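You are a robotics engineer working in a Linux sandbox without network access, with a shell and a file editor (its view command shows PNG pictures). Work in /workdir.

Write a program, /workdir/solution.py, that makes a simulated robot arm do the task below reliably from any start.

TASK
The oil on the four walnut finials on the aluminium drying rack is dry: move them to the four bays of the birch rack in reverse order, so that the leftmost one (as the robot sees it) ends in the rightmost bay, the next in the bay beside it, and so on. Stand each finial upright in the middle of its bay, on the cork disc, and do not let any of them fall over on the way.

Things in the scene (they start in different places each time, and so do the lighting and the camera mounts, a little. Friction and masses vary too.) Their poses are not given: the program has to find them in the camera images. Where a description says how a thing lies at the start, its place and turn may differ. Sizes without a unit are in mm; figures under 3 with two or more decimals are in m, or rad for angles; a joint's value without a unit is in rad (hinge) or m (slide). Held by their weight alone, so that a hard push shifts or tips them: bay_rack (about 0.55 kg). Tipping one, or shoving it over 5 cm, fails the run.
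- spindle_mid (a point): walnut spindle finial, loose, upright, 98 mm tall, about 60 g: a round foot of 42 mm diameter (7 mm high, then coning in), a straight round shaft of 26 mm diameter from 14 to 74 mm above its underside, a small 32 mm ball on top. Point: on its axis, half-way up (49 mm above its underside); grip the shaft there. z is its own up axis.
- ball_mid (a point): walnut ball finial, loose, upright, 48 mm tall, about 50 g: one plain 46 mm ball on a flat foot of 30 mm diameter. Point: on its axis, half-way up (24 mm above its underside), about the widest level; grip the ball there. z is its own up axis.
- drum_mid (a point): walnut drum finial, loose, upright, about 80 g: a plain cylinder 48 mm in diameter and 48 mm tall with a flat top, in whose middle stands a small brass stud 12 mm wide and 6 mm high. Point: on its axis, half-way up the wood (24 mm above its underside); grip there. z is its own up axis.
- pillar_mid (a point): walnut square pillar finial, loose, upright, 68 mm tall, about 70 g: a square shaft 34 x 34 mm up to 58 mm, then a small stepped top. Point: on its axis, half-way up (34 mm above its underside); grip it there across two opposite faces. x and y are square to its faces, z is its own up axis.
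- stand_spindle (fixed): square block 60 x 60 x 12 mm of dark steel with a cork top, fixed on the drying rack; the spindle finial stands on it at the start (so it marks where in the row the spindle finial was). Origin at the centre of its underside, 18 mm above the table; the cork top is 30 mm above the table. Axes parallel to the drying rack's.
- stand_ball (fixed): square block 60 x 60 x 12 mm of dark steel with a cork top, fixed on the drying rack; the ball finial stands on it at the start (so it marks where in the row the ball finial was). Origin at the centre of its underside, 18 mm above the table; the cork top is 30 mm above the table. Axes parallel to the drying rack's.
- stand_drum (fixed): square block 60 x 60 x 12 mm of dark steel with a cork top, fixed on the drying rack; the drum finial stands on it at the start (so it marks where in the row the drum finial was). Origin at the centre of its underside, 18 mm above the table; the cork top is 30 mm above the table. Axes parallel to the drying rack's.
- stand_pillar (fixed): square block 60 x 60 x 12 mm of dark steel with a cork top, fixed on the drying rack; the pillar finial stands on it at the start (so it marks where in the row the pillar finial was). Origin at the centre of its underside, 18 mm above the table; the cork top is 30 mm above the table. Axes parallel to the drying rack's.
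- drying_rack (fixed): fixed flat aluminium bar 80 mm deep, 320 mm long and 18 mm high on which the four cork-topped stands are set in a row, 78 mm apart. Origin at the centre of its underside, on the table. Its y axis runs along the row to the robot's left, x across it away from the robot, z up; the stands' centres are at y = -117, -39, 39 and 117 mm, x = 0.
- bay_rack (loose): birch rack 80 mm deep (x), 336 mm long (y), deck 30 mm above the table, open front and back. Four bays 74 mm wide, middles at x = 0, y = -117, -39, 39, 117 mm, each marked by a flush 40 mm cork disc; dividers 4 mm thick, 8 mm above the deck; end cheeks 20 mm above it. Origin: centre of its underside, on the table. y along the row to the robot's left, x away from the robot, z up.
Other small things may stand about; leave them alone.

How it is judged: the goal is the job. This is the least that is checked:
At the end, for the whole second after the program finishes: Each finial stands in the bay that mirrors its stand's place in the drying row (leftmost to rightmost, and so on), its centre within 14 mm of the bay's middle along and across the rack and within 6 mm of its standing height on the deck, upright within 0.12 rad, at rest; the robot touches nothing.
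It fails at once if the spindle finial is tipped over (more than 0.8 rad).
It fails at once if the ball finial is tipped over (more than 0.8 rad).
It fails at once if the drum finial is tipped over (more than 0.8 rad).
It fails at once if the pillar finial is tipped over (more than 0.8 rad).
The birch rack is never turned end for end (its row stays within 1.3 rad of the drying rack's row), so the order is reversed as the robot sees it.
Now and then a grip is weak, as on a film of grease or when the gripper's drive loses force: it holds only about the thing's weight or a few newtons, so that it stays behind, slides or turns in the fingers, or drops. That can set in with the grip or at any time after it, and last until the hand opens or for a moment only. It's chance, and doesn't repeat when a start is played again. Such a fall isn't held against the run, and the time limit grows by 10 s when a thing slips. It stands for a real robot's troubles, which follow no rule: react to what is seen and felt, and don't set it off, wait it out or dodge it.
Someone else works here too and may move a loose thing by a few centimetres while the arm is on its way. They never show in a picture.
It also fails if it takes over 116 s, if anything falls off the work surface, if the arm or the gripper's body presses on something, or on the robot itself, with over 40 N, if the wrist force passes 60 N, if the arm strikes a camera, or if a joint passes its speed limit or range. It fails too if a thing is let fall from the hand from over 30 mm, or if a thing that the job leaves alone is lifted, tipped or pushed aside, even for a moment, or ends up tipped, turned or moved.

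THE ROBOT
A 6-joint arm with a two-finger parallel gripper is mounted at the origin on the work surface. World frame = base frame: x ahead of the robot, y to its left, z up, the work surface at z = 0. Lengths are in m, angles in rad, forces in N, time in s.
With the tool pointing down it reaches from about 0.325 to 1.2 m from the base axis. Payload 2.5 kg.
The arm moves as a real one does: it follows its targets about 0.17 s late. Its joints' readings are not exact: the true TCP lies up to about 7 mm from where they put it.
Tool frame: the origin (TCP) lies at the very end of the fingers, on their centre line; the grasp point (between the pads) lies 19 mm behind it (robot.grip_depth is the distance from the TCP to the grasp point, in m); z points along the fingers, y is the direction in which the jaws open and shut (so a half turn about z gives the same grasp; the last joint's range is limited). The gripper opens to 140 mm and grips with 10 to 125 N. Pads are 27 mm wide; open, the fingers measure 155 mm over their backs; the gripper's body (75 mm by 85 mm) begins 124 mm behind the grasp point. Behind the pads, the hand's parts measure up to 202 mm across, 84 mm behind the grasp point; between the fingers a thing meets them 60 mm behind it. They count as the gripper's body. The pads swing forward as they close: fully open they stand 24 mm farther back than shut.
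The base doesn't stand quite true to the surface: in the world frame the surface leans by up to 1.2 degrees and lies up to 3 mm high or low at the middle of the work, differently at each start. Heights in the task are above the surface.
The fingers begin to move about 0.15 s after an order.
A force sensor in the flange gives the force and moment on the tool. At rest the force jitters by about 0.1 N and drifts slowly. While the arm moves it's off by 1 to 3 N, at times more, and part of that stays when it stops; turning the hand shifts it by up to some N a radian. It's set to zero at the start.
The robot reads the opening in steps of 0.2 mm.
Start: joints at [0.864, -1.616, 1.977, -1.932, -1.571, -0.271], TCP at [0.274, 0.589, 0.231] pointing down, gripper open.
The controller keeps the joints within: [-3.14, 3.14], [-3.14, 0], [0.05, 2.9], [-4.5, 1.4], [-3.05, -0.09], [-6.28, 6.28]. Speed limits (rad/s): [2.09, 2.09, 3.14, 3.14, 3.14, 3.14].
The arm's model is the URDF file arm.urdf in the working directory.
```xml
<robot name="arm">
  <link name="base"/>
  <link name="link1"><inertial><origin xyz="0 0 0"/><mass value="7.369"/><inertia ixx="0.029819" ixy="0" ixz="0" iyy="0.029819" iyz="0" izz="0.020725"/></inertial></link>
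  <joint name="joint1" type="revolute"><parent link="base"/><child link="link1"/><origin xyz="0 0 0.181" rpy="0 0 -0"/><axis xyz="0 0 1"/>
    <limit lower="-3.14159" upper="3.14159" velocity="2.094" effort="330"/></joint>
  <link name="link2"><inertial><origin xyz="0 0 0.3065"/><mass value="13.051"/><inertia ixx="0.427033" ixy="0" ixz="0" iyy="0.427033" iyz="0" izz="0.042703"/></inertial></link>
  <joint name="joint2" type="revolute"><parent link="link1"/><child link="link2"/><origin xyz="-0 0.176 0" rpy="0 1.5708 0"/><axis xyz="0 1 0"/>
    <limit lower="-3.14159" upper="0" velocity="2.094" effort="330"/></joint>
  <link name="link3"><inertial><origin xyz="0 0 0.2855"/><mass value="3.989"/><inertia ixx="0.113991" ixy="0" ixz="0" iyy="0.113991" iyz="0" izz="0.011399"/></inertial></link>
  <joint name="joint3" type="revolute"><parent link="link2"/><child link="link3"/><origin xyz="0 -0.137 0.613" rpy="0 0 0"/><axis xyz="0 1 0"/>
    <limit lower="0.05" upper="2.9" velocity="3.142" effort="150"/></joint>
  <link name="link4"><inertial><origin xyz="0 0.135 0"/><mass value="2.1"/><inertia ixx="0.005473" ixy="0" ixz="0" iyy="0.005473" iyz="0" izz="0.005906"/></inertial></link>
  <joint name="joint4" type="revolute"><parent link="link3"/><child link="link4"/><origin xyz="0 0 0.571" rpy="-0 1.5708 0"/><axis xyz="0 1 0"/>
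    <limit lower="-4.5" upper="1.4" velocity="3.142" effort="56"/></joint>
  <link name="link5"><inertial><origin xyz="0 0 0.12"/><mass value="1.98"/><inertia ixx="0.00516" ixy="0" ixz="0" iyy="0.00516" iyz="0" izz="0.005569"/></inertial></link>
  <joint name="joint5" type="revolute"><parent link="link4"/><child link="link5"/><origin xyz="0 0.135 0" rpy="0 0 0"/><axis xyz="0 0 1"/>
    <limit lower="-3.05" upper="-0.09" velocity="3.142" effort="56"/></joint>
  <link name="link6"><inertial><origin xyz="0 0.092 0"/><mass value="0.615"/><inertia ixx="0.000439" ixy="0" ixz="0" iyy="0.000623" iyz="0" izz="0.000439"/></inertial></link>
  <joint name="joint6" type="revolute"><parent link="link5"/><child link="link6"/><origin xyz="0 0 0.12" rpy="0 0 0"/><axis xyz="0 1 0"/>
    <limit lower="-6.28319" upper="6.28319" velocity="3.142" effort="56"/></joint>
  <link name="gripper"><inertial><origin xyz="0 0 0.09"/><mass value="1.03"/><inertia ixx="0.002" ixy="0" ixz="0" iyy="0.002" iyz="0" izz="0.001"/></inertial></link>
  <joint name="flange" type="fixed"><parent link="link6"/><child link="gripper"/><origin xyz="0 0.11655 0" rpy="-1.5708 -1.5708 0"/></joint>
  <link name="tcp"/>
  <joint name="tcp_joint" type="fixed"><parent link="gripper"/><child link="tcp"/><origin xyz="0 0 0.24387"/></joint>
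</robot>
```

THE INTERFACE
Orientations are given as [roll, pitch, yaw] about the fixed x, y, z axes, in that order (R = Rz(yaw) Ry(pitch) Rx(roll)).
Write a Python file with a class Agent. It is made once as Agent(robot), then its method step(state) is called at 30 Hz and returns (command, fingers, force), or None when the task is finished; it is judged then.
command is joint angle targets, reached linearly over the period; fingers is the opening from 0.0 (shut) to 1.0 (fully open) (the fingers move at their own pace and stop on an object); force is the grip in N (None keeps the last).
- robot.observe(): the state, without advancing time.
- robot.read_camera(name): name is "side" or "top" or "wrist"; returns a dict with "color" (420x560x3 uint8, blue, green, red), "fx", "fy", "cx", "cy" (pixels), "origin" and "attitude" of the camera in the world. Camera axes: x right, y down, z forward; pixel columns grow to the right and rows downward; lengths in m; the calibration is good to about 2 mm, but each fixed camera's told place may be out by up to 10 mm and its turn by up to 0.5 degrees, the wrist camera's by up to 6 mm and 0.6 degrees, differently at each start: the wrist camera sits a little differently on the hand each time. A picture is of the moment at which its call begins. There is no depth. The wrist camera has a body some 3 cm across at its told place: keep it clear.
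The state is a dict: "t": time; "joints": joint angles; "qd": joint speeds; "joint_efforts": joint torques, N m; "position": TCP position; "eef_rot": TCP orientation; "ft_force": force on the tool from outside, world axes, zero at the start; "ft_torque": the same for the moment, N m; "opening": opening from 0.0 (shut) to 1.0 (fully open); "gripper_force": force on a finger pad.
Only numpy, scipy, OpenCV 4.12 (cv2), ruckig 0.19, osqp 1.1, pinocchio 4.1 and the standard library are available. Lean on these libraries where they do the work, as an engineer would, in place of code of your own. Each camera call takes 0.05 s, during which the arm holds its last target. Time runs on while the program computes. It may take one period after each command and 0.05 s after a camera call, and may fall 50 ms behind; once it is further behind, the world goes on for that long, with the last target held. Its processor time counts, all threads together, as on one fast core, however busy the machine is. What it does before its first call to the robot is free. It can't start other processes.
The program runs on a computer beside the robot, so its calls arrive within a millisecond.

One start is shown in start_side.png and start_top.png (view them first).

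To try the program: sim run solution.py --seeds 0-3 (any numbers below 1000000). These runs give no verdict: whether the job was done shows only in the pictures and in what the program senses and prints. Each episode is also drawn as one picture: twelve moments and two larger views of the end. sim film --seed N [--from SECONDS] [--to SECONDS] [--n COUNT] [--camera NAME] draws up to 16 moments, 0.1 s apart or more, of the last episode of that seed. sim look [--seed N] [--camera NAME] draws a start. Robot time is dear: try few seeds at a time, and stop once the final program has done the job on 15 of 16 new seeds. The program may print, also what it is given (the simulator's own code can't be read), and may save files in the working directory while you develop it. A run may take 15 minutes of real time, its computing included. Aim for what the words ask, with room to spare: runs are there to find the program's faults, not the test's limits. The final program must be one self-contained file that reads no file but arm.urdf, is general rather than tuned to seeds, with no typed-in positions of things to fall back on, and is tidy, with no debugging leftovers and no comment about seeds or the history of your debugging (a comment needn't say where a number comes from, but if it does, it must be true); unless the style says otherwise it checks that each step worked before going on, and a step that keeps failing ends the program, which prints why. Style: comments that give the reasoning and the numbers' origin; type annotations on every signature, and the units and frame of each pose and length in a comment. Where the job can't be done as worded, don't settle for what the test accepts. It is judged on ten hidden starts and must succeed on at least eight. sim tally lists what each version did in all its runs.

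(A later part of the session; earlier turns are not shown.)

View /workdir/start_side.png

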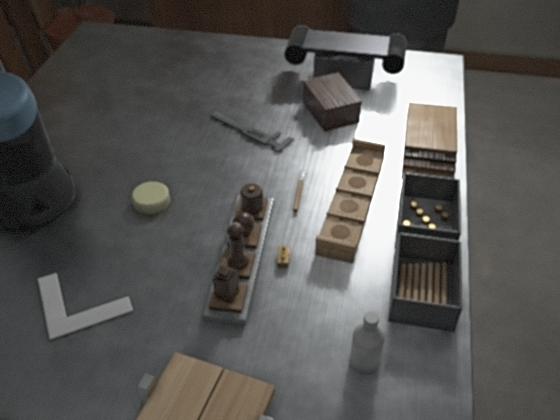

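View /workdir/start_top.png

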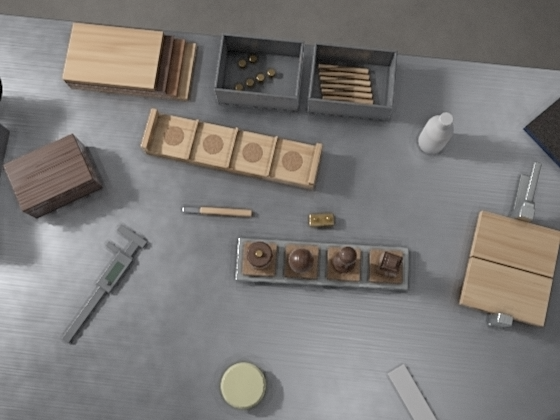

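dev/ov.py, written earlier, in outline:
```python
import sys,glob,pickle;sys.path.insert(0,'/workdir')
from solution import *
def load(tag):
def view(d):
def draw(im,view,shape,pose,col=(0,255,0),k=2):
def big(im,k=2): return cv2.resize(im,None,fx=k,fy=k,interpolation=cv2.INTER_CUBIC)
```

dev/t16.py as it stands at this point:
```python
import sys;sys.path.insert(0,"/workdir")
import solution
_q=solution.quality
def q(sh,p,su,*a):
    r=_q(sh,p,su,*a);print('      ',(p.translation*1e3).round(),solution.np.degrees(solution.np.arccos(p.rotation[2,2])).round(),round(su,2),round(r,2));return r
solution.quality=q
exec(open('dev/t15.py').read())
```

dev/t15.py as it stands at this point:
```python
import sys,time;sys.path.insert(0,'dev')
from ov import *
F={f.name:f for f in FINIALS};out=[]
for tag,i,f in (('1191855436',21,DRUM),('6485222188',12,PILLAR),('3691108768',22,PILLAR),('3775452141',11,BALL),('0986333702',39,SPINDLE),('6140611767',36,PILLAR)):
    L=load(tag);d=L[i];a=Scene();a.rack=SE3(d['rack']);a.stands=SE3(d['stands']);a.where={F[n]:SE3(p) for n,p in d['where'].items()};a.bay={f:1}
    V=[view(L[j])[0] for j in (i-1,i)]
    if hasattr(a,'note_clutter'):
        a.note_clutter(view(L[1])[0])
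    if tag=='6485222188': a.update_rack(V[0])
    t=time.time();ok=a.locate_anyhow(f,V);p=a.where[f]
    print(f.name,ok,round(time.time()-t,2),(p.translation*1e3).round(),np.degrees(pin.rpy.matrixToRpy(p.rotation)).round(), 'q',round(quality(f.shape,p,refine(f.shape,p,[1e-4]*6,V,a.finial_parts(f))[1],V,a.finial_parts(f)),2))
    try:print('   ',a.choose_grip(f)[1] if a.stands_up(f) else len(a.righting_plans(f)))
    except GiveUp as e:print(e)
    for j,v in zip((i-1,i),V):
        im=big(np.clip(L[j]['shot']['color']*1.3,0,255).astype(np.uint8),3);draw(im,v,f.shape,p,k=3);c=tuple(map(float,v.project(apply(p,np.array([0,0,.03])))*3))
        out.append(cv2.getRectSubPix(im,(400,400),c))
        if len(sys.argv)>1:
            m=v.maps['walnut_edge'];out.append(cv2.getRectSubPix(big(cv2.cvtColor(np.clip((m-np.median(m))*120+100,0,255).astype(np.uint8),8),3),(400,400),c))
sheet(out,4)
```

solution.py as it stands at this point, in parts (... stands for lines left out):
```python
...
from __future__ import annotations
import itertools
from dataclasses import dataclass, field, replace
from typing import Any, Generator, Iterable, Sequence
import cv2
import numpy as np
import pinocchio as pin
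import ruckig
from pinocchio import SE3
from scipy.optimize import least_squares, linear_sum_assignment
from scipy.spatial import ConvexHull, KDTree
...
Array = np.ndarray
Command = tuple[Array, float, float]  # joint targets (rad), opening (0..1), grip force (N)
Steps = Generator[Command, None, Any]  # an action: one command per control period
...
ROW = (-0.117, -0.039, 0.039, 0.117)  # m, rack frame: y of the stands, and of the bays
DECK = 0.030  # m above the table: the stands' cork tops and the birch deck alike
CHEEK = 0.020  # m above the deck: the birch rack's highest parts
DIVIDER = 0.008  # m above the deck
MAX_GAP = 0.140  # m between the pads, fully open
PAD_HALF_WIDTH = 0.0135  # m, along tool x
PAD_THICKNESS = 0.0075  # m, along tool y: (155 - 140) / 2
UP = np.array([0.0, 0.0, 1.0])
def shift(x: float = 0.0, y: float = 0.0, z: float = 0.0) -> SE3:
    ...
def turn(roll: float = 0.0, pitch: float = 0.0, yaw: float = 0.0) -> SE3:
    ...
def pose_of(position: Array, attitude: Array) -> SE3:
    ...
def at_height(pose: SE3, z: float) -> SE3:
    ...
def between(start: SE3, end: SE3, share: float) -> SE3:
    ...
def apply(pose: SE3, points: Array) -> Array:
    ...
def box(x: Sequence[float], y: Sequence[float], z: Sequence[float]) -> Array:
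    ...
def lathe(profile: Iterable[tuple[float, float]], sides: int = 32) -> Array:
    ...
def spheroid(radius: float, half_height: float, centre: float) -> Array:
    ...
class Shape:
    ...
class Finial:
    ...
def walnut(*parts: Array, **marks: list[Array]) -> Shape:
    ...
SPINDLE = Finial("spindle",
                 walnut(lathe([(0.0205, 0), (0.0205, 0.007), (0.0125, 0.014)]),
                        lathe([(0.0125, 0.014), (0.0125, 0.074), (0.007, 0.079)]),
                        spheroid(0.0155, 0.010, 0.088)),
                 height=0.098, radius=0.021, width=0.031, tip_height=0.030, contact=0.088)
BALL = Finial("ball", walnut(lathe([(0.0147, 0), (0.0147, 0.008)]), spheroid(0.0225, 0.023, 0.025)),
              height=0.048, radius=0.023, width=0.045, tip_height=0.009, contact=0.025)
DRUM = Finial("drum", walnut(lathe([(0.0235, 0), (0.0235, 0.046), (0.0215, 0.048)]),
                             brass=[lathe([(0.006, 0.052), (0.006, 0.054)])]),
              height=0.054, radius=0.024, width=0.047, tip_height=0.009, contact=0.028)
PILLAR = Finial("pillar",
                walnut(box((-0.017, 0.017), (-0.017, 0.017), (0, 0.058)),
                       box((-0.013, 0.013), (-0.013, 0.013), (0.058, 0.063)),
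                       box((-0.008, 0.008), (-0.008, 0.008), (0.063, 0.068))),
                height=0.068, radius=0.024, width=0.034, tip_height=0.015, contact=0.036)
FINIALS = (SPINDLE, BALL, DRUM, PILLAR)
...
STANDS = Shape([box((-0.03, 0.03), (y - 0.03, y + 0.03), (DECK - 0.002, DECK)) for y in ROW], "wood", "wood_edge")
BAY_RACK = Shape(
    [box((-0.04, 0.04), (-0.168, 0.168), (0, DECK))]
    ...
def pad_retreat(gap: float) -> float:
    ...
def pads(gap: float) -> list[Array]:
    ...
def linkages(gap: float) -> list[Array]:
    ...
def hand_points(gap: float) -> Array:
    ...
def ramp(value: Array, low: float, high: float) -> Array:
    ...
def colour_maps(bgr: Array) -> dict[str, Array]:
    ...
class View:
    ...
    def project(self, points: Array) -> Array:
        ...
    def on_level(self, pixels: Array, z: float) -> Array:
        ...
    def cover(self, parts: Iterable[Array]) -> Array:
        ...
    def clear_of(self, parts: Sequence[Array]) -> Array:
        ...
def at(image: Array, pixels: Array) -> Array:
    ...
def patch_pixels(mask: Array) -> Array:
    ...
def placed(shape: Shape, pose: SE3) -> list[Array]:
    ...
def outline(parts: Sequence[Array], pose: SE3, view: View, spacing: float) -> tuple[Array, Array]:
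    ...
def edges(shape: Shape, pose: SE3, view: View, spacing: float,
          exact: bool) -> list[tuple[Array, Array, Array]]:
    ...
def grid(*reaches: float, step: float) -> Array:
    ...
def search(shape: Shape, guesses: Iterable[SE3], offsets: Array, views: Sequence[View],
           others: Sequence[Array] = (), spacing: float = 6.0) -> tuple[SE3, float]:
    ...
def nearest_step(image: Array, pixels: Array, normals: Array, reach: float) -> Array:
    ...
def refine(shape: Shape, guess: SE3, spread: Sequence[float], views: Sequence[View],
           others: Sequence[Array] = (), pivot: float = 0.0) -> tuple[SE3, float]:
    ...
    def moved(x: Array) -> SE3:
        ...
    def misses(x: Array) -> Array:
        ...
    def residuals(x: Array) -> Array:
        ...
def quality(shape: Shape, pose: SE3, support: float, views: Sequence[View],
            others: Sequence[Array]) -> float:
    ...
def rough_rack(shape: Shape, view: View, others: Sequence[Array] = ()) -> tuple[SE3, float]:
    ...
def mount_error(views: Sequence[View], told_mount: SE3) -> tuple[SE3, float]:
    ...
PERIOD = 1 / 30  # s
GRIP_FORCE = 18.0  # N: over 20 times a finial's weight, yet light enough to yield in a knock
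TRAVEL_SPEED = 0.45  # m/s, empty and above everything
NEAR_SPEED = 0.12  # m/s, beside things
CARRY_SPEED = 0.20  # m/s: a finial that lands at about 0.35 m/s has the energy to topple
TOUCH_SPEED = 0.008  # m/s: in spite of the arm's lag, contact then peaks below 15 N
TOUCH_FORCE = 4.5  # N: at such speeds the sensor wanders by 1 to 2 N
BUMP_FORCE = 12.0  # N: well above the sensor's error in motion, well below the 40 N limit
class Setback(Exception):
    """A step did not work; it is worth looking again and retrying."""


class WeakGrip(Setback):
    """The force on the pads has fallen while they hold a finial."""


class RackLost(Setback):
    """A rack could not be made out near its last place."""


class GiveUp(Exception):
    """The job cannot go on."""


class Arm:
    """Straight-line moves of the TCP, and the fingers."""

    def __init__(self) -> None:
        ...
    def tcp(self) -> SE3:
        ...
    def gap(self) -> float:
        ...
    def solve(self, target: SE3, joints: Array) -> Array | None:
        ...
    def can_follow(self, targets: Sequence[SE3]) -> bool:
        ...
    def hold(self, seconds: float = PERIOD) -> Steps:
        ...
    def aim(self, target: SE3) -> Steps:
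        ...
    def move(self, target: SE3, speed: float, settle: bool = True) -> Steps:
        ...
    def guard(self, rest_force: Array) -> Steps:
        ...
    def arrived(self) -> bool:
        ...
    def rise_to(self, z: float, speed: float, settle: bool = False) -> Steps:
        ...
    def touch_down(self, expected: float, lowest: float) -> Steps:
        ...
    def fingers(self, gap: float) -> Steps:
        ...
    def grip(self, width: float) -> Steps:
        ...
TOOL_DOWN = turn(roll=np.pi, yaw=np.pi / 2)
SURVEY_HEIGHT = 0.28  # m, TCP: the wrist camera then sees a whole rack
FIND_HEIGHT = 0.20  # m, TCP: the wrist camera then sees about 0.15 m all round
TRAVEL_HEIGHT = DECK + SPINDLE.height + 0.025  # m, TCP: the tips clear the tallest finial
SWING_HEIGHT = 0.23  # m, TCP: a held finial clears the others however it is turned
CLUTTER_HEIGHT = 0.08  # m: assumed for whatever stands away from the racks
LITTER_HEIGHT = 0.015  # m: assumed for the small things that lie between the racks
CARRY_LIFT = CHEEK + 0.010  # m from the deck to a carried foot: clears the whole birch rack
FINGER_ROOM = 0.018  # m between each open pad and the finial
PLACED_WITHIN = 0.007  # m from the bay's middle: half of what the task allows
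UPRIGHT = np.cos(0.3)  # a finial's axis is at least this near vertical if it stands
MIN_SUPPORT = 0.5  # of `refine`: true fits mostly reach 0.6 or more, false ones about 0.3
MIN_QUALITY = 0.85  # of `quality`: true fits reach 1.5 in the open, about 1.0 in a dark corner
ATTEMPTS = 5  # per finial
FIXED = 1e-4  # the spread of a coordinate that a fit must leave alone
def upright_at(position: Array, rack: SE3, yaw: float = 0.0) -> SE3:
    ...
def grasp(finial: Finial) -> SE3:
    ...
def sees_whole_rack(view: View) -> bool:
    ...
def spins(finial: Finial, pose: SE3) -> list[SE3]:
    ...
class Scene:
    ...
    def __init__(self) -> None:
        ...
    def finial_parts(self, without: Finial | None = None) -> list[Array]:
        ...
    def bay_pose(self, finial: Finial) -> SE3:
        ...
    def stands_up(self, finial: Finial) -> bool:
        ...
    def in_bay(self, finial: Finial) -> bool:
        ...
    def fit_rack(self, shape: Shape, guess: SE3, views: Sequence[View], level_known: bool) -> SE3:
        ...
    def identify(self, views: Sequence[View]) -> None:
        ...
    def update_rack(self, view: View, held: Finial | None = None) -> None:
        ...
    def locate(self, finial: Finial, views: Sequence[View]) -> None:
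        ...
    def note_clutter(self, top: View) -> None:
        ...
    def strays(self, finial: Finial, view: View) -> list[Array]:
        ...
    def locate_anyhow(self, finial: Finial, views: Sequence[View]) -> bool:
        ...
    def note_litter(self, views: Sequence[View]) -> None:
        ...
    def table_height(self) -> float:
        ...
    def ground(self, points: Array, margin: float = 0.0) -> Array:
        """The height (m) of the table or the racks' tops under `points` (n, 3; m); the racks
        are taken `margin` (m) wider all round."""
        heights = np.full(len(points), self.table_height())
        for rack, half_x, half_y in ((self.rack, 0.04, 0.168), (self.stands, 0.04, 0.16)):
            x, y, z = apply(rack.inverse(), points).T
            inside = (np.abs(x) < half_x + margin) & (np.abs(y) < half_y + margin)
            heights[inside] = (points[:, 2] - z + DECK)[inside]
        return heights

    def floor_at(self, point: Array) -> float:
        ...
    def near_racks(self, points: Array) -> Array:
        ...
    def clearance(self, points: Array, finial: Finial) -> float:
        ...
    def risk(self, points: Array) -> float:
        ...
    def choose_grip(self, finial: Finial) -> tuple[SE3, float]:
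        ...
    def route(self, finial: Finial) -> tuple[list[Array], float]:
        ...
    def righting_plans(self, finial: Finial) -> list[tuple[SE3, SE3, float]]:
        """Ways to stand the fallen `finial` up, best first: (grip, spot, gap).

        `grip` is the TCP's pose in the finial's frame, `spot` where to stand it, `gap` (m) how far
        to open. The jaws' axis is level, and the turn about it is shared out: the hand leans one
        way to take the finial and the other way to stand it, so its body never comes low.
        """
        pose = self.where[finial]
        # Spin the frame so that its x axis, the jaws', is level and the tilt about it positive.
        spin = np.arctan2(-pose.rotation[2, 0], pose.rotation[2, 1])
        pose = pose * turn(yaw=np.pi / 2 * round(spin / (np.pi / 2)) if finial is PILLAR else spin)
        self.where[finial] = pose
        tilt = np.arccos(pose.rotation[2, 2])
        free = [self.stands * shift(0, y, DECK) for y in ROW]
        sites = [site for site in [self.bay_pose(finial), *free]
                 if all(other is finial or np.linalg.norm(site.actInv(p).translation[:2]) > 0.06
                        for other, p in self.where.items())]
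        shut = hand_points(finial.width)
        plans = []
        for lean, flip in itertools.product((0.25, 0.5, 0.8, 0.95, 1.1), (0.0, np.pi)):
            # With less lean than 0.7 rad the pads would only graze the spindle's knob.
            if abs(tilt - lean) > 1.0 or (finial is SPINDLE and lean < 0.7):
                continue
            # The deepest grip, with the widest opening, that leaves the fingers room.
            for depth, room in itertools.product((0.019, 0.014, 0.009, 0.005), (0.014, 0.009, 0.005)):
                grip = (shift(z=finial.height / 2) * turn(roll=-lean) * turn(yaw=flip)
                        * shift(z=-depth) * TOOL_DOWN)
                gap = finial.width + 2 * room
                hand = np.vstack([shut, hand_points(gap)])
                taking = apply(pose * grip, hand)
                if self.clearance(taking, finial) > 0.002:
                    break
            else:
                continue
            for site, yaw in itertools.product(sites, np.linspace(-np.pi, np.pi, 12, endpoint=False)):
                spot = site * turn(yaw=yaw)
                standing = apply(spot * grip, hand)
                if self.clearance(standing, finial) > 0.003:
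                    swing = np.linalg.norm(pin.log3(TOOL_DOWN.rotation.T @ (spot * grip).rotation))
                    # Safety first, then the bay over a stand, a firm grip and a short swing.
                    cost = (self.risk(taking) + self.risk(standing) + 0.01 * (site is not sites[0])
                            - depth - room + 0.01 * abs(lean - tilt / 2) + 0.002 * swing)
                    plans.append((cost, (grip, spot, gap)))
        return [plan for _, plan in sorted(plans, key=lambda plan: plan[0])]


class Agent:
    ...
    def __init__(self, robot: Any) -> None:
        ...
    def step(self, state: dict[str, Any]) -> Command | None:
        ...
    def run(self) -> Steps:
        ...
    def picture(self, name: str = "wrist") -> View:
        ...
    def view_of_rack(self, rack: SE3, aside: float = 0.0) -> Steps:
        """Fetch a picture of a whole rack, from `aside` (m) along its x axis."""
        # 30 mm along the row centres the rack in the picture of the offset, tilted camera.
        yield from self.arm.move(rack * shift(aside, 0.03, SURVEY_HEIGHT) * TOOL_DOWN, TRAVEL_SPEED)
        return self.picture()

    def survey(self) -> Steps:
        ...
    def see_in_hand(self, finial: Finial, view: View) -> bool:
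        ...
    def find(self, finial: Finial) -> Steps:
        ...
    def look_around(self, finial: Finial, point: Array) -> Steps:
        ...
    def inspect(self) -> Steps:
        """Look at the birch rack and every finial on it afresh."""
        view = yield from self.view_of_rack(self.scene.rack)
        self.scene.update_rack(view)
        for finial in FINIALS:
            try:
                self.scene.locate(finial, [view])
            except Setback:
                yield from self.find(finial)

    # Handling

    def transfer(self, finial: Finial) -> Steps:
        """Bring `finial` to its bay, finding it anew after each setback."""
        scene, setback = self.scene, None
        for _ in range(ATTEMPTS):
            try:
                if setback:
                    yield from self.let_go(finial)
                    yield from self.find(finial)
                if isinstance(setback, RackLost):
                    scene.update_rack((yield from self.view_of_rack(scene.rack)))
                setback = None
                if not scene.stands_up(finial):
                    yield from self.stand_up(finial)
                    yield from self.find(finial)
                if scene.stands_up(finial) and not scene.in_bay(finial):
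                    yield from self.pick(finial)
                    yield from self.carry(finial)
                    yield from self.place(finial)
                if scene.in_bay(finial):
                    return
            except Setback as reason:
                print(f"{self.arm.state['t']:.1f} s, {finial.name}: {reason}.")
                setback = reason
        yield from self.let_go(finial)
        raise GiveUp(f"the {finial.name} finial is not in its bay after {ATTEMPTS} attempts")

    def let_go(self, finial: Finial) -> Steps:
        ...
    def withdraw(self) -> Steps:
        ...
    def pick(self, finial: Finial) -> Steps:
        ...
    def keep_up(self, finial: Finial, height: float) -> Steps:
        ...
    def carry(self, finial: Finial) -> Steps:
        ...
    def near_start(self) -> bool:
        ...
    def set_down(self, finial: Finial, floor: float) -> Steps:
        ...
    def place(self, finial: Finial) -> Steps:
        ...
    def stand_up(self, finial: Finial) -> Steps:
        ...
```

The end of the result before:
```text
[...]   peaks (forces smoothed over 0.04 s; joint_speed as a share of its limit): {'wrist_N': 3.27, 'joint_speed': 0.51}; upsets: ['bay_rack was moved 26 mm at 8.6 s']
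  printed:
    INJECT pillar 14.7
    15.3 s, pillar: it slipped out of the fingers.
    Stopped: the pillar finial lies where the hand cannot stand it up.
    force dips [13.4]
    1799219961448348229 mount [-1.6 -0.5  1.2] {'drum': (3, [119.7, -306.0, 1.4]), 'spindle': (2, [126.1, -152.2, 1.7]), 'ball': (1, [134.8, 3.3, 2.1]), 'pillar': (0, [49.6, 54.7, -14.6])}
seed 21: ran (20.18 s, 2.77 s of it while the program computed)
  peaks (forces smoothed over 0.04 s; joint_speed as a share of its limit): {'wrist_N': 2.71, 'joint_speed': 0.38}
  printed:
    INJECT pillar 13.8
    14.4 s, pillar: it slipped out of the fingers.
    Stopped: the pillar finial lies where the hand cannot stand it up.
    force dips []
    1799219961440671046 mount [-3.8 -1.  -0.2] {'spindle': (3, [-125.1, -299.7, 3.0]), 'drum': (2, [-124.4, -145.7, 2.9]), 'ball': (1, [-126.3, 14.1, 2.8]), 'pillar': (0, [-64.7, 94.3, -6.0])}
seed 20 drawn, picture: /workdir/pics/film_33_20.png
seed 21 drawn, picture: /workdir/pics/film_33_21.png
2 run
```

```bash
cd /workdir; for t in 1448348229 1440671046; do grep -A22 "slipped out" data/r_*$t.txt;done;  grep -h -E "plans|stand_up" data/r_*4997868559.txt data/r_*5001677911.txt; python3 - <<'E'
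import sys;sys.path.insert(0,'dev')
from ov import *
out=[]
for t in ('1448348229','1440671046'):
    L=load(t)
    for d in L[-2:]:
        out.append(big(d['shot']['color'],2)[100:700,260:860])
sheet(out,4)
E
```

View /workdir/pics/m.png

```text
>>> 15.3 s, pillar: it slipped out of the fingers.
 19.2 #15 locate_anyhow pillar [522.6 -63.2 -18.4][-3.2  0.2 24.9] sc 0.51 su 0.49
      q 1.0
 19.2 #15 locate_anyhow pillar [521.  -78.7 -13.9][  22.9   -8.5 -156.4] sc 0.61 su 0.64
      q 1.27
 19.2 #15 locate_anyhow pillar [538.  -90.4   3. ][  49.4    3.3 -154.2] sc 0.74 su 0.67
      q 1.38
 19.2 #15 locate_anyhow pillar [509.3 -42.4  14.2][67.2  8.1 25.8] sc 0.60 su 0.55
      q 1.16
 19.2 #15 locate_anyhow pillar [510.8 -41.   21.1][90.2  4.8 25.2] sc 0.68 su 0.67
      q 1.42
 19.2 #15 locate_anyhow pillar [515.8 -47.7  26.9][112.5  -2.8  25.7] sc 0.63 su 0.59
      q 1.25
 19.2 plans 0 [510.8 -41.   21.1][90.2  4.8 25.2]
>>> Stopped: the pillar finial lies where the hand cannot stand it up.
>>> 14.4 s, pillar: it slipped out of the fingers.
 18.4 #14 locate_anyhow pillar [619.4 -69.9 -26.1][ 0.4 -1.3 -5.5] sc 0.50 su 0.44
      q 0.92
 18.4 #14 locate_anyhow pillar [617.5 -79.9 -15.8][ 18.7 -11.1 171.6] sc 0.56 su 0.53
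      q 1.06
 18.4 #14 locate_anyhow pillar [623.7 -58.7   0.9][ 45.3 -16.7  10.4] sc 0.74 su 0.57
      q 1.32
 18.4 #14 locate_anyhow pillar [619.3 -51.9   7.8][72.2  0.3 -3.2] sc 0.60 su 0.53
      q 1.11
 18.4 #14 locate_anyhow pillar [626.3 -47.6  29.8][ 86.3 -13.5  -3.8] sc 0.69 su 0.60
      q 1.37
 18.4 #14 locate_anyhow pillar [629.8 -53.8  36.1][109.6   0.8  -6.6] sc 0.65 su 0.53
      q 1.15
 18.4 plans 0 [626.3 -47.6  29.8][ 86.3 -13.5  -3.8]
>>> Stopped: the pillar finial lies where the hand cannot stand it up.
```

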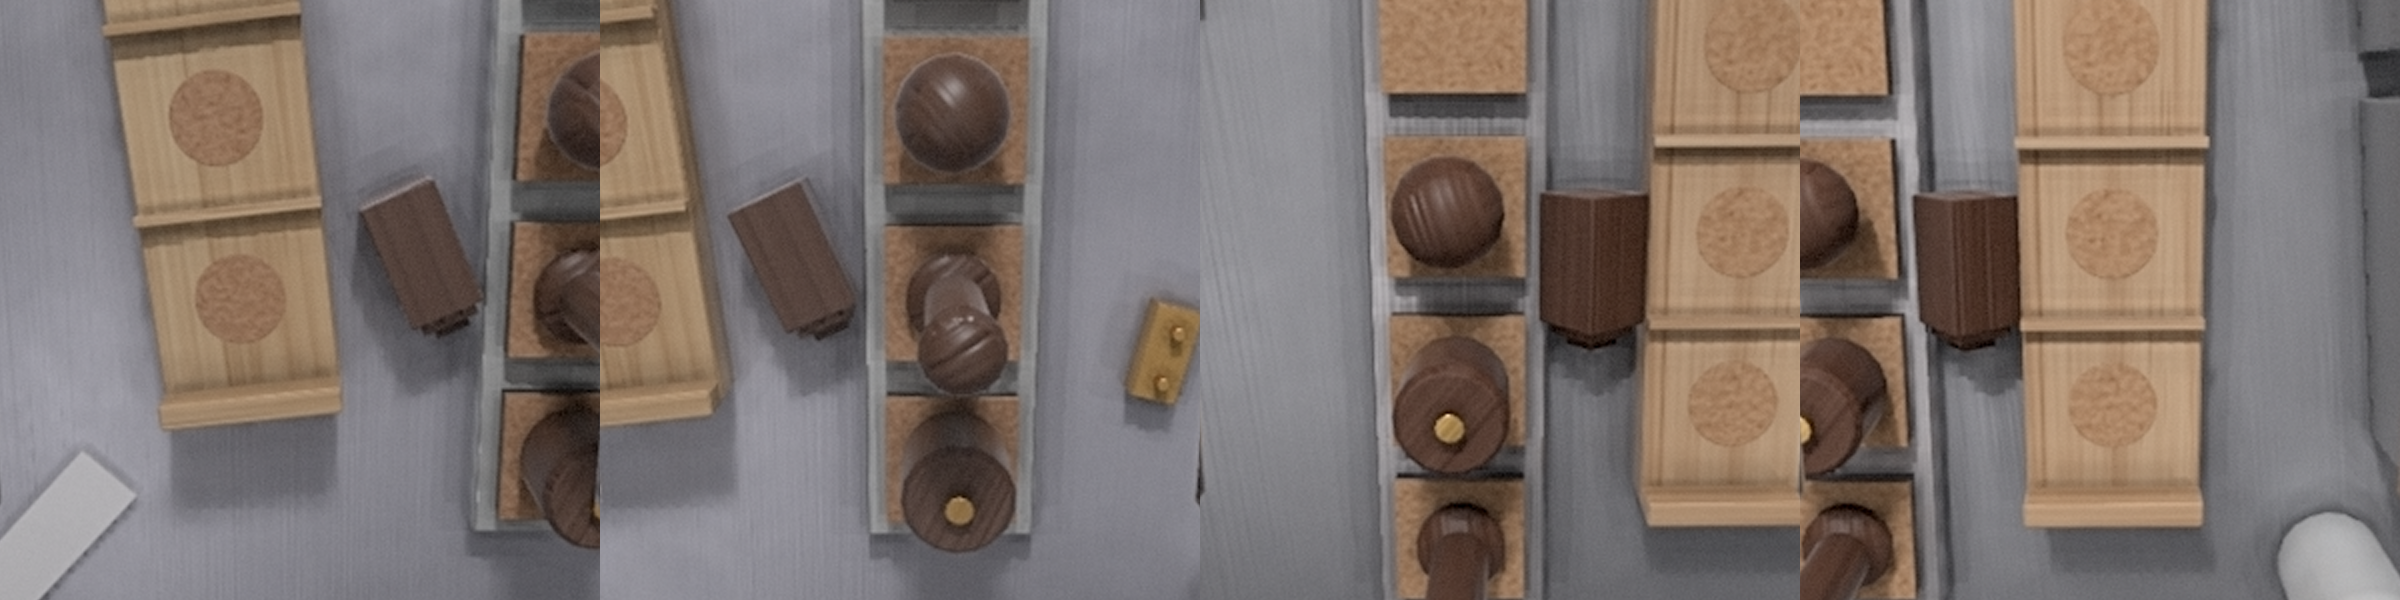

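```bash
cd /workdir; python3 - <<'E'
s=open('dev/part2.py').read()
def rep(a,b):
    global s
    assert a in s,a
    s=s.replace(a,b)
rep('''        for rack, half_x, half_y in ((self.rack, 0.04, 0.168), (self.stands, 0.04, 0.16)):
''','''        for rack, half_x, half_y, top in ((self.stands, 0.04, 0.16, 0.018),  # the bar
                                          (self.stands, 0.03, 0.147, DECK),  # the stands, as one
                                          (self.rack, 0.04, 0.168, DECK)):
''')
rep("(points[:, 2] - z + DECK)[inside]","(points[:, 2] - z + top)[inside]")
rep('''            for depth, room in itertools.product((0.019, 0.014, 0.009, 0.005), (0.014, 0.009, 0.005)):
                grip = (shift(z=finial.height / 2) * turn(roll=-lean)''','''            for depth, along, room in itertools.product(depths, alongs, (0.014, 0.009, 0.005)):
                grip = (shift(z=finial.height / 2 + along) * turn(roll=-lean)''')
rep('''        plans = []
        for lean, flip''','''        # How far the tips reach past its axis, and where along it (m). Flat faces allow more.
        depths = (0.019, 0.014, 0.009, 0.005) + (0.0, -0.005, -0.009) * (finial is PILLAR)
        alongs = (0.0,) if finial is BALL else (0.0, -0.009, 0.009)
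        plans = []
        for lean, flip''')
open('dev/part2.py','w').write(s)
s=open('dev/t15.py').read()
s=s.replace("('6140611767',36,PILLAR))","('1448348229',15,PILLAR),('1440671046',14,PILLAR))").replace("if tag=='6485222188'","if tag in('6485222188','1448348229')").replace("else len(a.righting_plans(f)))","else len(a.righting_plans(f)),round(time.time()-t,2))")
open('dev/t15.py','w').write(s)
E
cat dev/part1.py dev/part2.py > solution.py; python3 dev/t15.py
```

```text
drum True 0.56 [598. -46.  27.] [86.  0. 99.] q 0.76
    85 0.96
Traceback (most recent call last):
  File "/workdir/dev/t15.py", line 9, in <module>
    if tag in('6485222188','1448348229'): a.update_rack(V[0])
                                          ~~~~~~~~~~~~~^^^^^^
  File "/workdir/solution.py", line 747, in update_rack
    self.rack = self.fit_rack(shape, before, [view], level_known=True)
                ~~~~~~~~~~~~~^^^^^^^^^^^^^^^^^^^^^^^^^^^^^^^^^^^^^^^^^
  File "/workdir/solution.py", line 725, in fit_rack
    raise RackLost("the rack has moved too far to tell its bays apart")
solution.RackLost: the rack has moved too far to tell its bays apart
```

```bash
cd /workdir; python3 - <<'E'
s=open('dev/part2.py').read()
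def rep(a,b):
    global s
    assert a in s,a
    s=s.replace(a,b)
rep("for depth, along, room in itertools.product(depths, alongs, (0.014, 0.009, 0.005)):","for depth, room in itertools.product(depths, (0.014, 0.009, 0.005)):")
rep("for lean, flip in itertools.product((0.25, 0.5, 0.8, 0.95, 1.1), (0.0, np.pi)):","for lean, flip, along in itertools.product((0.25, 0.5, 0.8, 0.95, 1.1), (0.0, np.pi), alongs):")
rep("- depth - room + 0.01 * abs(lean - tilt / 2) + 0.002 * swing)","- depth - room + abs(along) / 2 + 0.01 * abs(lean - tilt / 2) + 0.002 * swing)")
rep('''                    yield from self.find(finial)
                if isinstance(setback, RackLost):
                    scene.update_rack((yield from self.view_of_rack(scene.rack)))
                setback = None
''','''                    scene.update_rack((yield from self.view_of_rack(scene.rack)))
                    yield from self.find(finial)
                setback = False
''')
rep("scene, setback = self.scene, None","scene, setback = self.scene, False")
rep("                setback = reason\n","                setback = True\n")
rep('''class RackLost(Setback):
    """A rack could not be made out near its last place."""


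''','')
s=s.replace("RackLost(","Setback(")
rep('''        # 30 mm along the row centres''','''        yield from self.arm.rise_to(FIND_HEIGHT if self.arm.goal.rotation[2, 2] > -UPRIGHT else 0, CARRY_SPEED)
        # 30 mm along the row centres''') if False else None
open('dev/part2.py','w').write(s)
s=open('dev/t15.py').read()
s=s.replace("a.update_rack(V[0])","V[0].pose.translation[2]<1 and setattr(sys.modules['solution'],'sees_whole_rack',lambda v:True);a.update_rack(V[0])").replace("'1448348229'):","'1448348229'):\n        ")
open('dev/t15.py','w').write(s)
E
cat dev/part1.py dev/part2.py > solution.py; python3 dev/t15.py; sed -n '/^class Agent/,$p' solution.py
```

```text
drum True 0.46 [598. -46.  27.] [86.  0. 99.] q 0.76
    139 1.23
pillar True 0.95 [521.  72.  17.] [  25.    9. -112.] q 1.34
    477 2.02
pillar True 1.04 [583.  35.   7.] [-0.  0. 31.] q 0.86
    0.07 1.07
ball True 0.36 [584.  25.  14.] [ 71.   1. -91.] q 1.54
    63 0.58
spindle True 0.65 [516.  57.  25.] [ 75.   2. -80.] q 1.59
    658 1.77
pillar True 0.97 [511. -41.  19.] [87.  3. 25.] q 1.11
    0 1.42
pillar True 1.0 [626. -48.  30.] [ 86. -13.  -4.] q 1.18
    0 1.57
class Agent:
    """The job, written as one generator that yields a command each control period."""

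    def __init__(self, robot: Any) -> None:
        self.robot = robot
        self.arm = Arm()
        self.scene = Scene()
        self.mount_fix = SE3.Identity()  # tool frame: from the told to the true wrist camera
        self.home = SE3.Identity()  # the TCP at the start, out of the top camera's way
        self.held: SE3 | None = None  # tool frame: the finial in the fingers, if there is one
        self.taken_from = SE3.Identity()  # where that finial was when gripped
        self.job = self.run()

    def step(self, state: dict[str, Any]) -> Command | None:
        """One control period."""
        self.arm.state = state
        return next(self.job, None)

    def run(self) -> Steps:
        """Survey, move every finial that is not in its bay, and inspect, until all are."""
        arm, scene = self.arm, self.scene
        arm.joints, arm.goal, self.home = np.array(arm.state["joints"]), arm.tcp, arm.tcp
        try:
            yield from self.survey()
            for _ in range(3):
                # From right to left: the wrist camera looks to the left, so it always has an
                # empty bay's disc or the end cheek ahead to place the rack by.
                for finial in sorted(FINIALS, key=scene.bay.get):
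                    yield from self.transfer(finial)
                yield from self.inspect()
                if all(scene.in_bay(finial) for finial in FINIALS):
                    print("Done: all four finials stand in their bays.")
                    return
            raise GiveUp("the inspection keeps finding finials out of place")
        except (GiveUp, Setback) as reason:
            print(f"Stopped: {reason}.")

    # Looking

    def picture(self, name: str = "wrist") -> View:
        """Take a picture. The arm must be at rest for the wrist camera."""
        tcp, gap = self.arm.tcp, self.arm.gap
        shot = self.robot.read_camera(name)
        view = View(colour_maps(shot["color"]), np.array([shot["fx"], shot["fy"]]),
                    np.array([shot["cx"], shot["cy"]]), pose_of(shot["origin"], shot["attitude"]),
                    [apply(tcp, part) for part in pads(gap) + linkages(gap)])
        if name == "wrist":
            view.pose = tcp * self.mount_fix * tcp.inverse() * view.pose
        return view

    def view_of_rack(self, rack: SE3, aside: float = 0.0) -> Steps:
        """Fetch a picture of a whole rack, from `aside` (m) along its x axis."""
        # 30 mm along the row centres the rack in the picture of the offset, tilted camera.
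        yield from self.arm.move(rack * shift(aside, 0.03, SURVEY_HEIGHT) * TOOL_DOWN, TRAVEL_SPEED)
        return self.picture()

    def survey(self) -> Steps:
        """Find both racks, calibrate the wrist camera and tell which finial stands where."""
        scene = self.scene
        views, tcps = [self.picture()], [self.arm.tcp]
        top = self.picture("top")
        stands, stands_score = rough_rack(STANDS, top)
        rack, rack_score = rough_rack(BAY_RACK, top, placed(STANDS, stands))
        if min(stands_score, rack_score) < 0.35:  # a rack in plain view scores 0.65 to 0.9
            raise GiveUp("the top camera does not show both racks")
        yield from self.arm.rise_to(SURVEY_HEIGHT, TRAVEL_SPEED)
        for pose, aside in ((rack, 0.0), (stands, -0.06), (stands, 0.06)):
            views.append((yield from self.view_of_rack(pose, aside)))
            tcps.append(self.arm.tcp)

        self.mount_fix, support = mount_error(views, tcps[0].actInv(views[0].pose))
        if support < MIN_SUPPORT:
            raise GiveUp("the finger pads cannot be made out in the wrist pictures")
        for view, tcp in zip(views, tcps):
            view.pose = tcp * self.mount_fix * tcp.inverse() * view.pose
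        scene.rack = scene.fit_rack(BAY_RACK, rack, views[1:2], level_known=False)
        scene.stands = scene.fit_rack(STANDS, stands, views[2:], level_known=False)
        scene.identify(views[2:])
        scene.note_clutter(top)

    def see_in_hand(self, finial: Finial, view: View) -> bool:
        """Update `self.held`; return whether the finial could be made out.

        Between flat pads it slides along them with its weight and turns about the jaws' axis.
        """
        tcp, shape, pivot = self.arm.tcp, finial.shape, shift(z=finial.contact)
        before = tcp * self.held
        spread = (0.001, 0.0005, 0.004, FIXED if finial is BALL else 0.05, FIXED, FIXED)
        pose, support = refine(shape, before, spread, [view], pivot=finial.contact)
        if support < 0.8:
            tilts = [0.0] if finial is BALL else np.linspace(-0.6, 0.6, 13)  # a ball's doesn't show
            rough, _ = search(shape, [before * pivot * turn(roll=a) * pivot.inverse() for a in tilts],
                              np.outer(np.arange(0.004, -0.045, -0.002), UP), [view])
            other, other_support = refine(shape, rough, spread, [view], pivot=finial.contact)
            if other_support > support + 0.15:
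                pose, support = other, other_support
        change = before.actInv(pose)
        # The fit's own scatter: 3.5 mm sideways at the foot, 5 mm in height, 0.08 rad.
        moved = (np.linalg.norm(change.translation[:2]) > 0.0035 or abs(change.translation[2]) > 0.005
                 or np.linalg.norm(pin.log3(change.rotation)) > 0.08)
        self.scene.where[finial] = pose if moved and support > MIN_SUPPORT else before
        self.held = tcp.actInv(self.scene.where[finial])
        return support > (MIN_SUPPORT if moved else 0.35)

    def find(self, finial: Finial) -> Steps:
        """Find `finial` in any attitude: near its last place, else where the top camera sees it."""
        arm, scene = self.arm, self.scene
        yield from arm.rise_to(FIND_HEIGHT, CARRY_SPEED)
        arm.gap_goal = MAX_GAP
        if (yield from self.look_around(finial, scene.where[finial].translation)):
            return
        yield from arm.rise_to(SURVEY_HEIGHT, TRAVEL_SPEED)
        yield from arm.move(at_height(self.home, SURVEY_HEIGHT), TRAVEL_SPEED)
        top = self.picture("top")
        for pixel in scene.strays(finial, top)[:2]:
            if (yield from self.look_around(finial, top.on_level(pixel, DECK))):
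                return
        raise Setback("it is nowhere to be seen")

    def look_around(self, finial: Finial, point: Array) -> Steps:
        """Look for `finial` around `point` (m) from two sides; returns whether it is there."""
        above = upright_at(np.r_[point[:2], FIND_HEIGHT], self.scene.stands)
        views = []
        for aside in (-0.05, 0.05):
            yield from self.arm.move(above * shift(aside, -0.02) * TOOL_DOWN, TRAVEL_SPEED)
            views.append(self.picture())
        return self.scene.locate_anyhow(finial, views)

    def inspect(self) -> Steps:
        """Look at the birch rack and every finial on it afresh."""
        view = yield from self.view_of_rack(self.scene.rack)
        self.scene.update_rack(view)
        for finial in FINIALS:
            try:
                self.scene.locate(finial, [view])
            except Setback:
                yield from self.find(finial)

    # Handling

    def transfer(self, finial: Finial) -> Steps:
        """Bring `finial` to its bay, finding it anew after each setback."""
        scene, setback = self.scene, False
        for _ in range(ATTEMPTS):
            try:
                if setback:
                    yield from self.let_go(finial)
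                    scene.update_rack((yield from self.view_of_rack(scene.rack)))
                    yield from self.find(finial)
                setback = False
                if not scene.stands_up(finial):
                    yield from self.stand_up(finial)
                    yield from self.find(finial)
                if scene.stands_up(finial) and not scene.in_bay(finial):
                    yield from self.pick(finial)
                    yield from self.carry(finial)
                    yield from self.place(finial)
                if scene.in_bay(finial):
                    return
            except Setback as reason:
                print(f"{self.arm.state['t']:.1f} s, {finial.name}: {reason}.")
                setback = True
        yield from self.let_go(finial)
        raise GiveUp(f"the {finial.name} finial is not in its bay after {ATTEMPTS} attempts")

    def let_go(self, finial: Finial) -> Steps:
        """Free the hand after a setback. What it still holds goes back to where it came from."""
        arm = self.arm
        if self.held is not None:
            self.scene.where[finial] = arm.tcp * self.held
        arm.watch_grip = False
        if arm.least_gap is not None:
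            back = self.taken_from * self.held.inverse()
            if self.near_start():
                yield from arm.move(at_height(back, arm.goal.translation[2]), CARRY_SPEED, settle=False)
            else:
                yield from arm.rise_to(SWING_HEIGHT, CARRY_SPEED)
                yield from arm.move(at_height(back, SWING_HEIGHT), CARRY_SPEED)
            if arm.goal.translation[2] > back.translation[2] + CARRY_LIFT + 0.010:
                yield from arm.move(shift(z=CARRY_LIFT) * back, NEAR_SPEED)
            yield from self.set_down(finial, self.taken_from.translation[2])
            self.scene.where[finial] = self.taken_from
        self.held = None
        if arm.gap_goal == 0:
            yield from arm.fingers(finial.width + 0.020)
        yield from self.withdraw()

    def withdraw(self) -> Steps:
        """Draw the open hand back along its fingers, then up clear of all finials."""
        arm = self.arm
        if arm.goal.rotation[2, 2] > -UPRIGHT and arm.goal.translation[2] < TRAVEL_HEIGHT:
            yield from arm.move(arm.goal * shift(z=-0.06), NEAR_SPEED, settle=False)
        yield from arm.rise_to(TRAVEL_HEIGHT, CARRY_SPEED, settle=True)

    def pick(self, finial: Finial) -> Steps:
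        """Grip the standing `finial` and lift it just clear."""
        arm, scene = self.arm, self.scene
        grip, arm.gap_goal = scene.choose_grip(finial)
        yield from arm.move(at_height(scene.where[finial] * grip, TRAVEL_HEIGHT), TRAVEL_SPEED)
        # It may be moved while the hand is on its way, so look before each stretch: from above
        # all finials, with the tips just above this one, and with the pads beside it.
        scene.locate(finial, [self.picture()])
        grip, arm.gap_goal = scene.choose_grip(finial)
        for stage in (at_height(grip, finial.height + 0.010), grip):
            for _ in range(3):
                yield from arm.move(scene.where[finial] * stage, NEAR_SPEED)
                scene.locate(finial, [self.picture()])
                if np.linalg.norm(arm.goal.actInv(scene.where[finial] * stage).translation) < 0.002:
                    break
        yield from arm.grip(finial.width)
        # Closing has centred it, and it still stands: its look now is the mark for later slips.
        self.taken_from, _ = refine(finial.shape, arm.tcp * grip.inverse(),
                                    (0.001, 0.003, FIXED, FIXED, FIXED, FIXED), [self.picture()],
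                                    scene.finial_parts(without=finial))
        self.held = arm.tcp.actInv(self.taken_from)
        arm.watch_grip = True
        yield from arm.move(shift(z=CARRY_LIFT) * arm.goal, NEAR_SPEED)
        # Here a bad grip is cheap to mend: the finial is still right above a flat place.
        gripped = self.held
        if not self.see_in_hand(finial, self.picture()) or not self.held.isApprox(gripped, 1e-6):
            raise Setback("it slid in the fingers")

    def keep_up(self, finial: Finial, height: float) -> Steps:
        """Look at the held `finial` and raise the hand until its foot is at `height` (m) again.

        Returns the last picture. A foot left hanging low would shove the light birch rack
        along with too little force to be felt.
        """
        view = self.picture()
        if self.see_in_hand(finial, view):
            lack = height - self.scene.where[finial].translation[2]
        else:  # at worst it hangs from the very tips
            lack = height + finial.height - self.arm.goal.translation[2]
        if lack > 0.004:
            yield from self.arm.move(shift(z=lack) * self.arm.goal, NEAR_SPEED)
            view = self.picture()
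            self.see_in_hand(finial, view)
        return view

    def carry(self, finial: Finial) -> Steps:
        """Take the held `finial` to above its bay, making up for any slip seen on the way."""
        arm, scene = self.arm, self.scene
        corners, height = scene.route(finial)
        while corners:
            if np.linalg.norm(corners[0] - scene.where[finial].translation[:2]) < 0.01:
                corners.pop(0)
                continue
            try:
                yield from self.keep_up(finial, height)
                level = max(height, scene.where[finial].translation[2])
                target = upright_at(np.r_[corners[0], level], scene.rack)
                yield from arm.move(target * self.held.inverse(), CARRY_SPEED)
                scene.where[finial] = target
            except WeakGrip:
                # Near its start it is put back at once. Further on there is no flat place nearer
                # than the bay: stop, lest a sliding foot be dragged, then look and go on.
                if self.near_start():
                    raise
                yield from arm.move(arm.goal, CARRY_SPEED)
        arm.watch_grip = False  # from here the bay is the nearest place to put it down

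    def near_start(self) -> bool:
        """Whether the held finial is within 50 mm, seen from above, of where it was taken."""
        foot = (self.arm.tcp * self.held).translation
        return np.linalg.norm((foot - self.taken_from.translation)[:2]) < 0.05

    def set_down(self, finial: Finial, floor: float) -> Steps:
        """Lower the held `finial` by feel until its frame's origin is at height `floor` (m)."""
        above_foot = -(self.arm.goal.rotation @ self.held.translation)[2]
        # In a weak grip it slides up unfelt, so go on to 6 mm below the usual grip height:
        # the tips are still clear of the surface there, and the finial must be on it.
        usual = min(above_foot, grasp(finial).translation[2])
        yield from self.arm.touch_down(floor + above_foot, floor + usual - 0.006)

    def place(self, finial: Finial) -> Steps:
        """Stand the held `finial` in its bay, let go and see where it stands."""
        arm, scene = self.arm, self.scene
        for attempt in range(3):
            view = yield from self.keep_up(finial, scene.bay_pose(finial).translation[2] + CARRY_LIFT)
            scene.update_rack(view, finial)
            # Aiming the finial, not the hand, undoes any turn it has made in the fingers.
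            bay = scene.bay_pose(finial)
            height = bay.actInv(scene.where[finial]).translation[2]
            yield from arm.move(bay * shift(z=height) * self.held.inverse(), NEAR_SPEED)
            if height > CARRY_LIFT + 0.010:
                yield from arm.move(bay * shift(z=CARRY_LIFT) * self.held.inverse(), NEAR_SPEED / 2)
            yield from self.set_down(finial, bay.translation[2])
            # Before letting go, make sure that the rack was not moved during the descent.
            scene.where[finial] = arm.tcp * self.held
            scene.update_rack(self.picture(), finial)
            error = scene.bay_pose(finial).actInv(scene.where[finial]).translation
            # Contact well above the deck is a divider or an unseen slide: worth a second look.
            if np.linalg.norm(error[:2]) < 0.005 and (error[2] < 0.006 or attempt > 0):
                break
        else:
            raise Setback("its bay keeps moving")
        yield from arm.fingers(finial.width + 2 * FINGER_ROOM)
        self.held, scene.where[finial] = None, scene.bay_pose(finial)
        yield from self.withdraw()
        view = self.picture()
        scene.update_rack(view)
        scene.locate(finial, [view])

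    def stand_up(self, finial: Finial) -> Steps:
        """Take the fallen `finial` and stand it in its bay or on a free stand."""
        arm, scene = self.arm, self.scene
        level = upright_at(np.zeros(3), scene.stands) * TOOL_DOWN
        for grip, spot, gap in scene.righting_plans(finial)[:150]:
            take, stand = scene.where[finial] * grip, spot * grip
            before, over = take * shift(z=-0.06), at_height(stand, SWING_HEIGHT)
            done = shift(*over.translation) * level
            if arm.can_follow([at_height(before, SWING_HEIGHT), before, take,
                               at_height(take, SWING_HEIGHT), over, stand, over, done]):
                break
        else:
            raise GiveUp(f"the {finial.name} finial lies where the hand cannot stand it up")
        arm.gap_goal = gap
        yield from arm.move(at_height(before, SWING_HEIGHT), TRAVEL_SPEED, settle=False)
        yield from arm.move(before, CARRY_SPEED)
        # It may have rolled on meanwhile.
        _, support = refine(finial.shape, scene.where[finial], (0.003,) * 3 + (0.02,) * 3,
                            [self.picture()], scene.finial_parts(without=finial))
        if support < 0.35:
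            raise Setback("it does not lie where it was seen before")
        yield from arm.move(take, NEAR_SPEED / 2)
        yield from arm.grip(finial.width)
        self.held, self.taken_from = grip.inverse(), scene.where[finial]
        yield from arm.rise_to(SWING_HEIGHT, CARRY_SPEED)
        yield from arm.move(over, CARRY_SPEED)
        yield from arm.move(shift(z=0.020) * stand, CARRY_SPEED)
        yield from arm.touch_down(stand.translation[2], stand.translation[2] - 0.008)
        yield from arm.fingers(gap)
        self.held, scene.where[finial] = None, spot
        yield from self.withdraw()
        yield from arm.rise_to(SWING_HEIGHT, CARRY_SPEED)
        yield from arm.move(done, TRAVEL_SPEED, settle=False)
```

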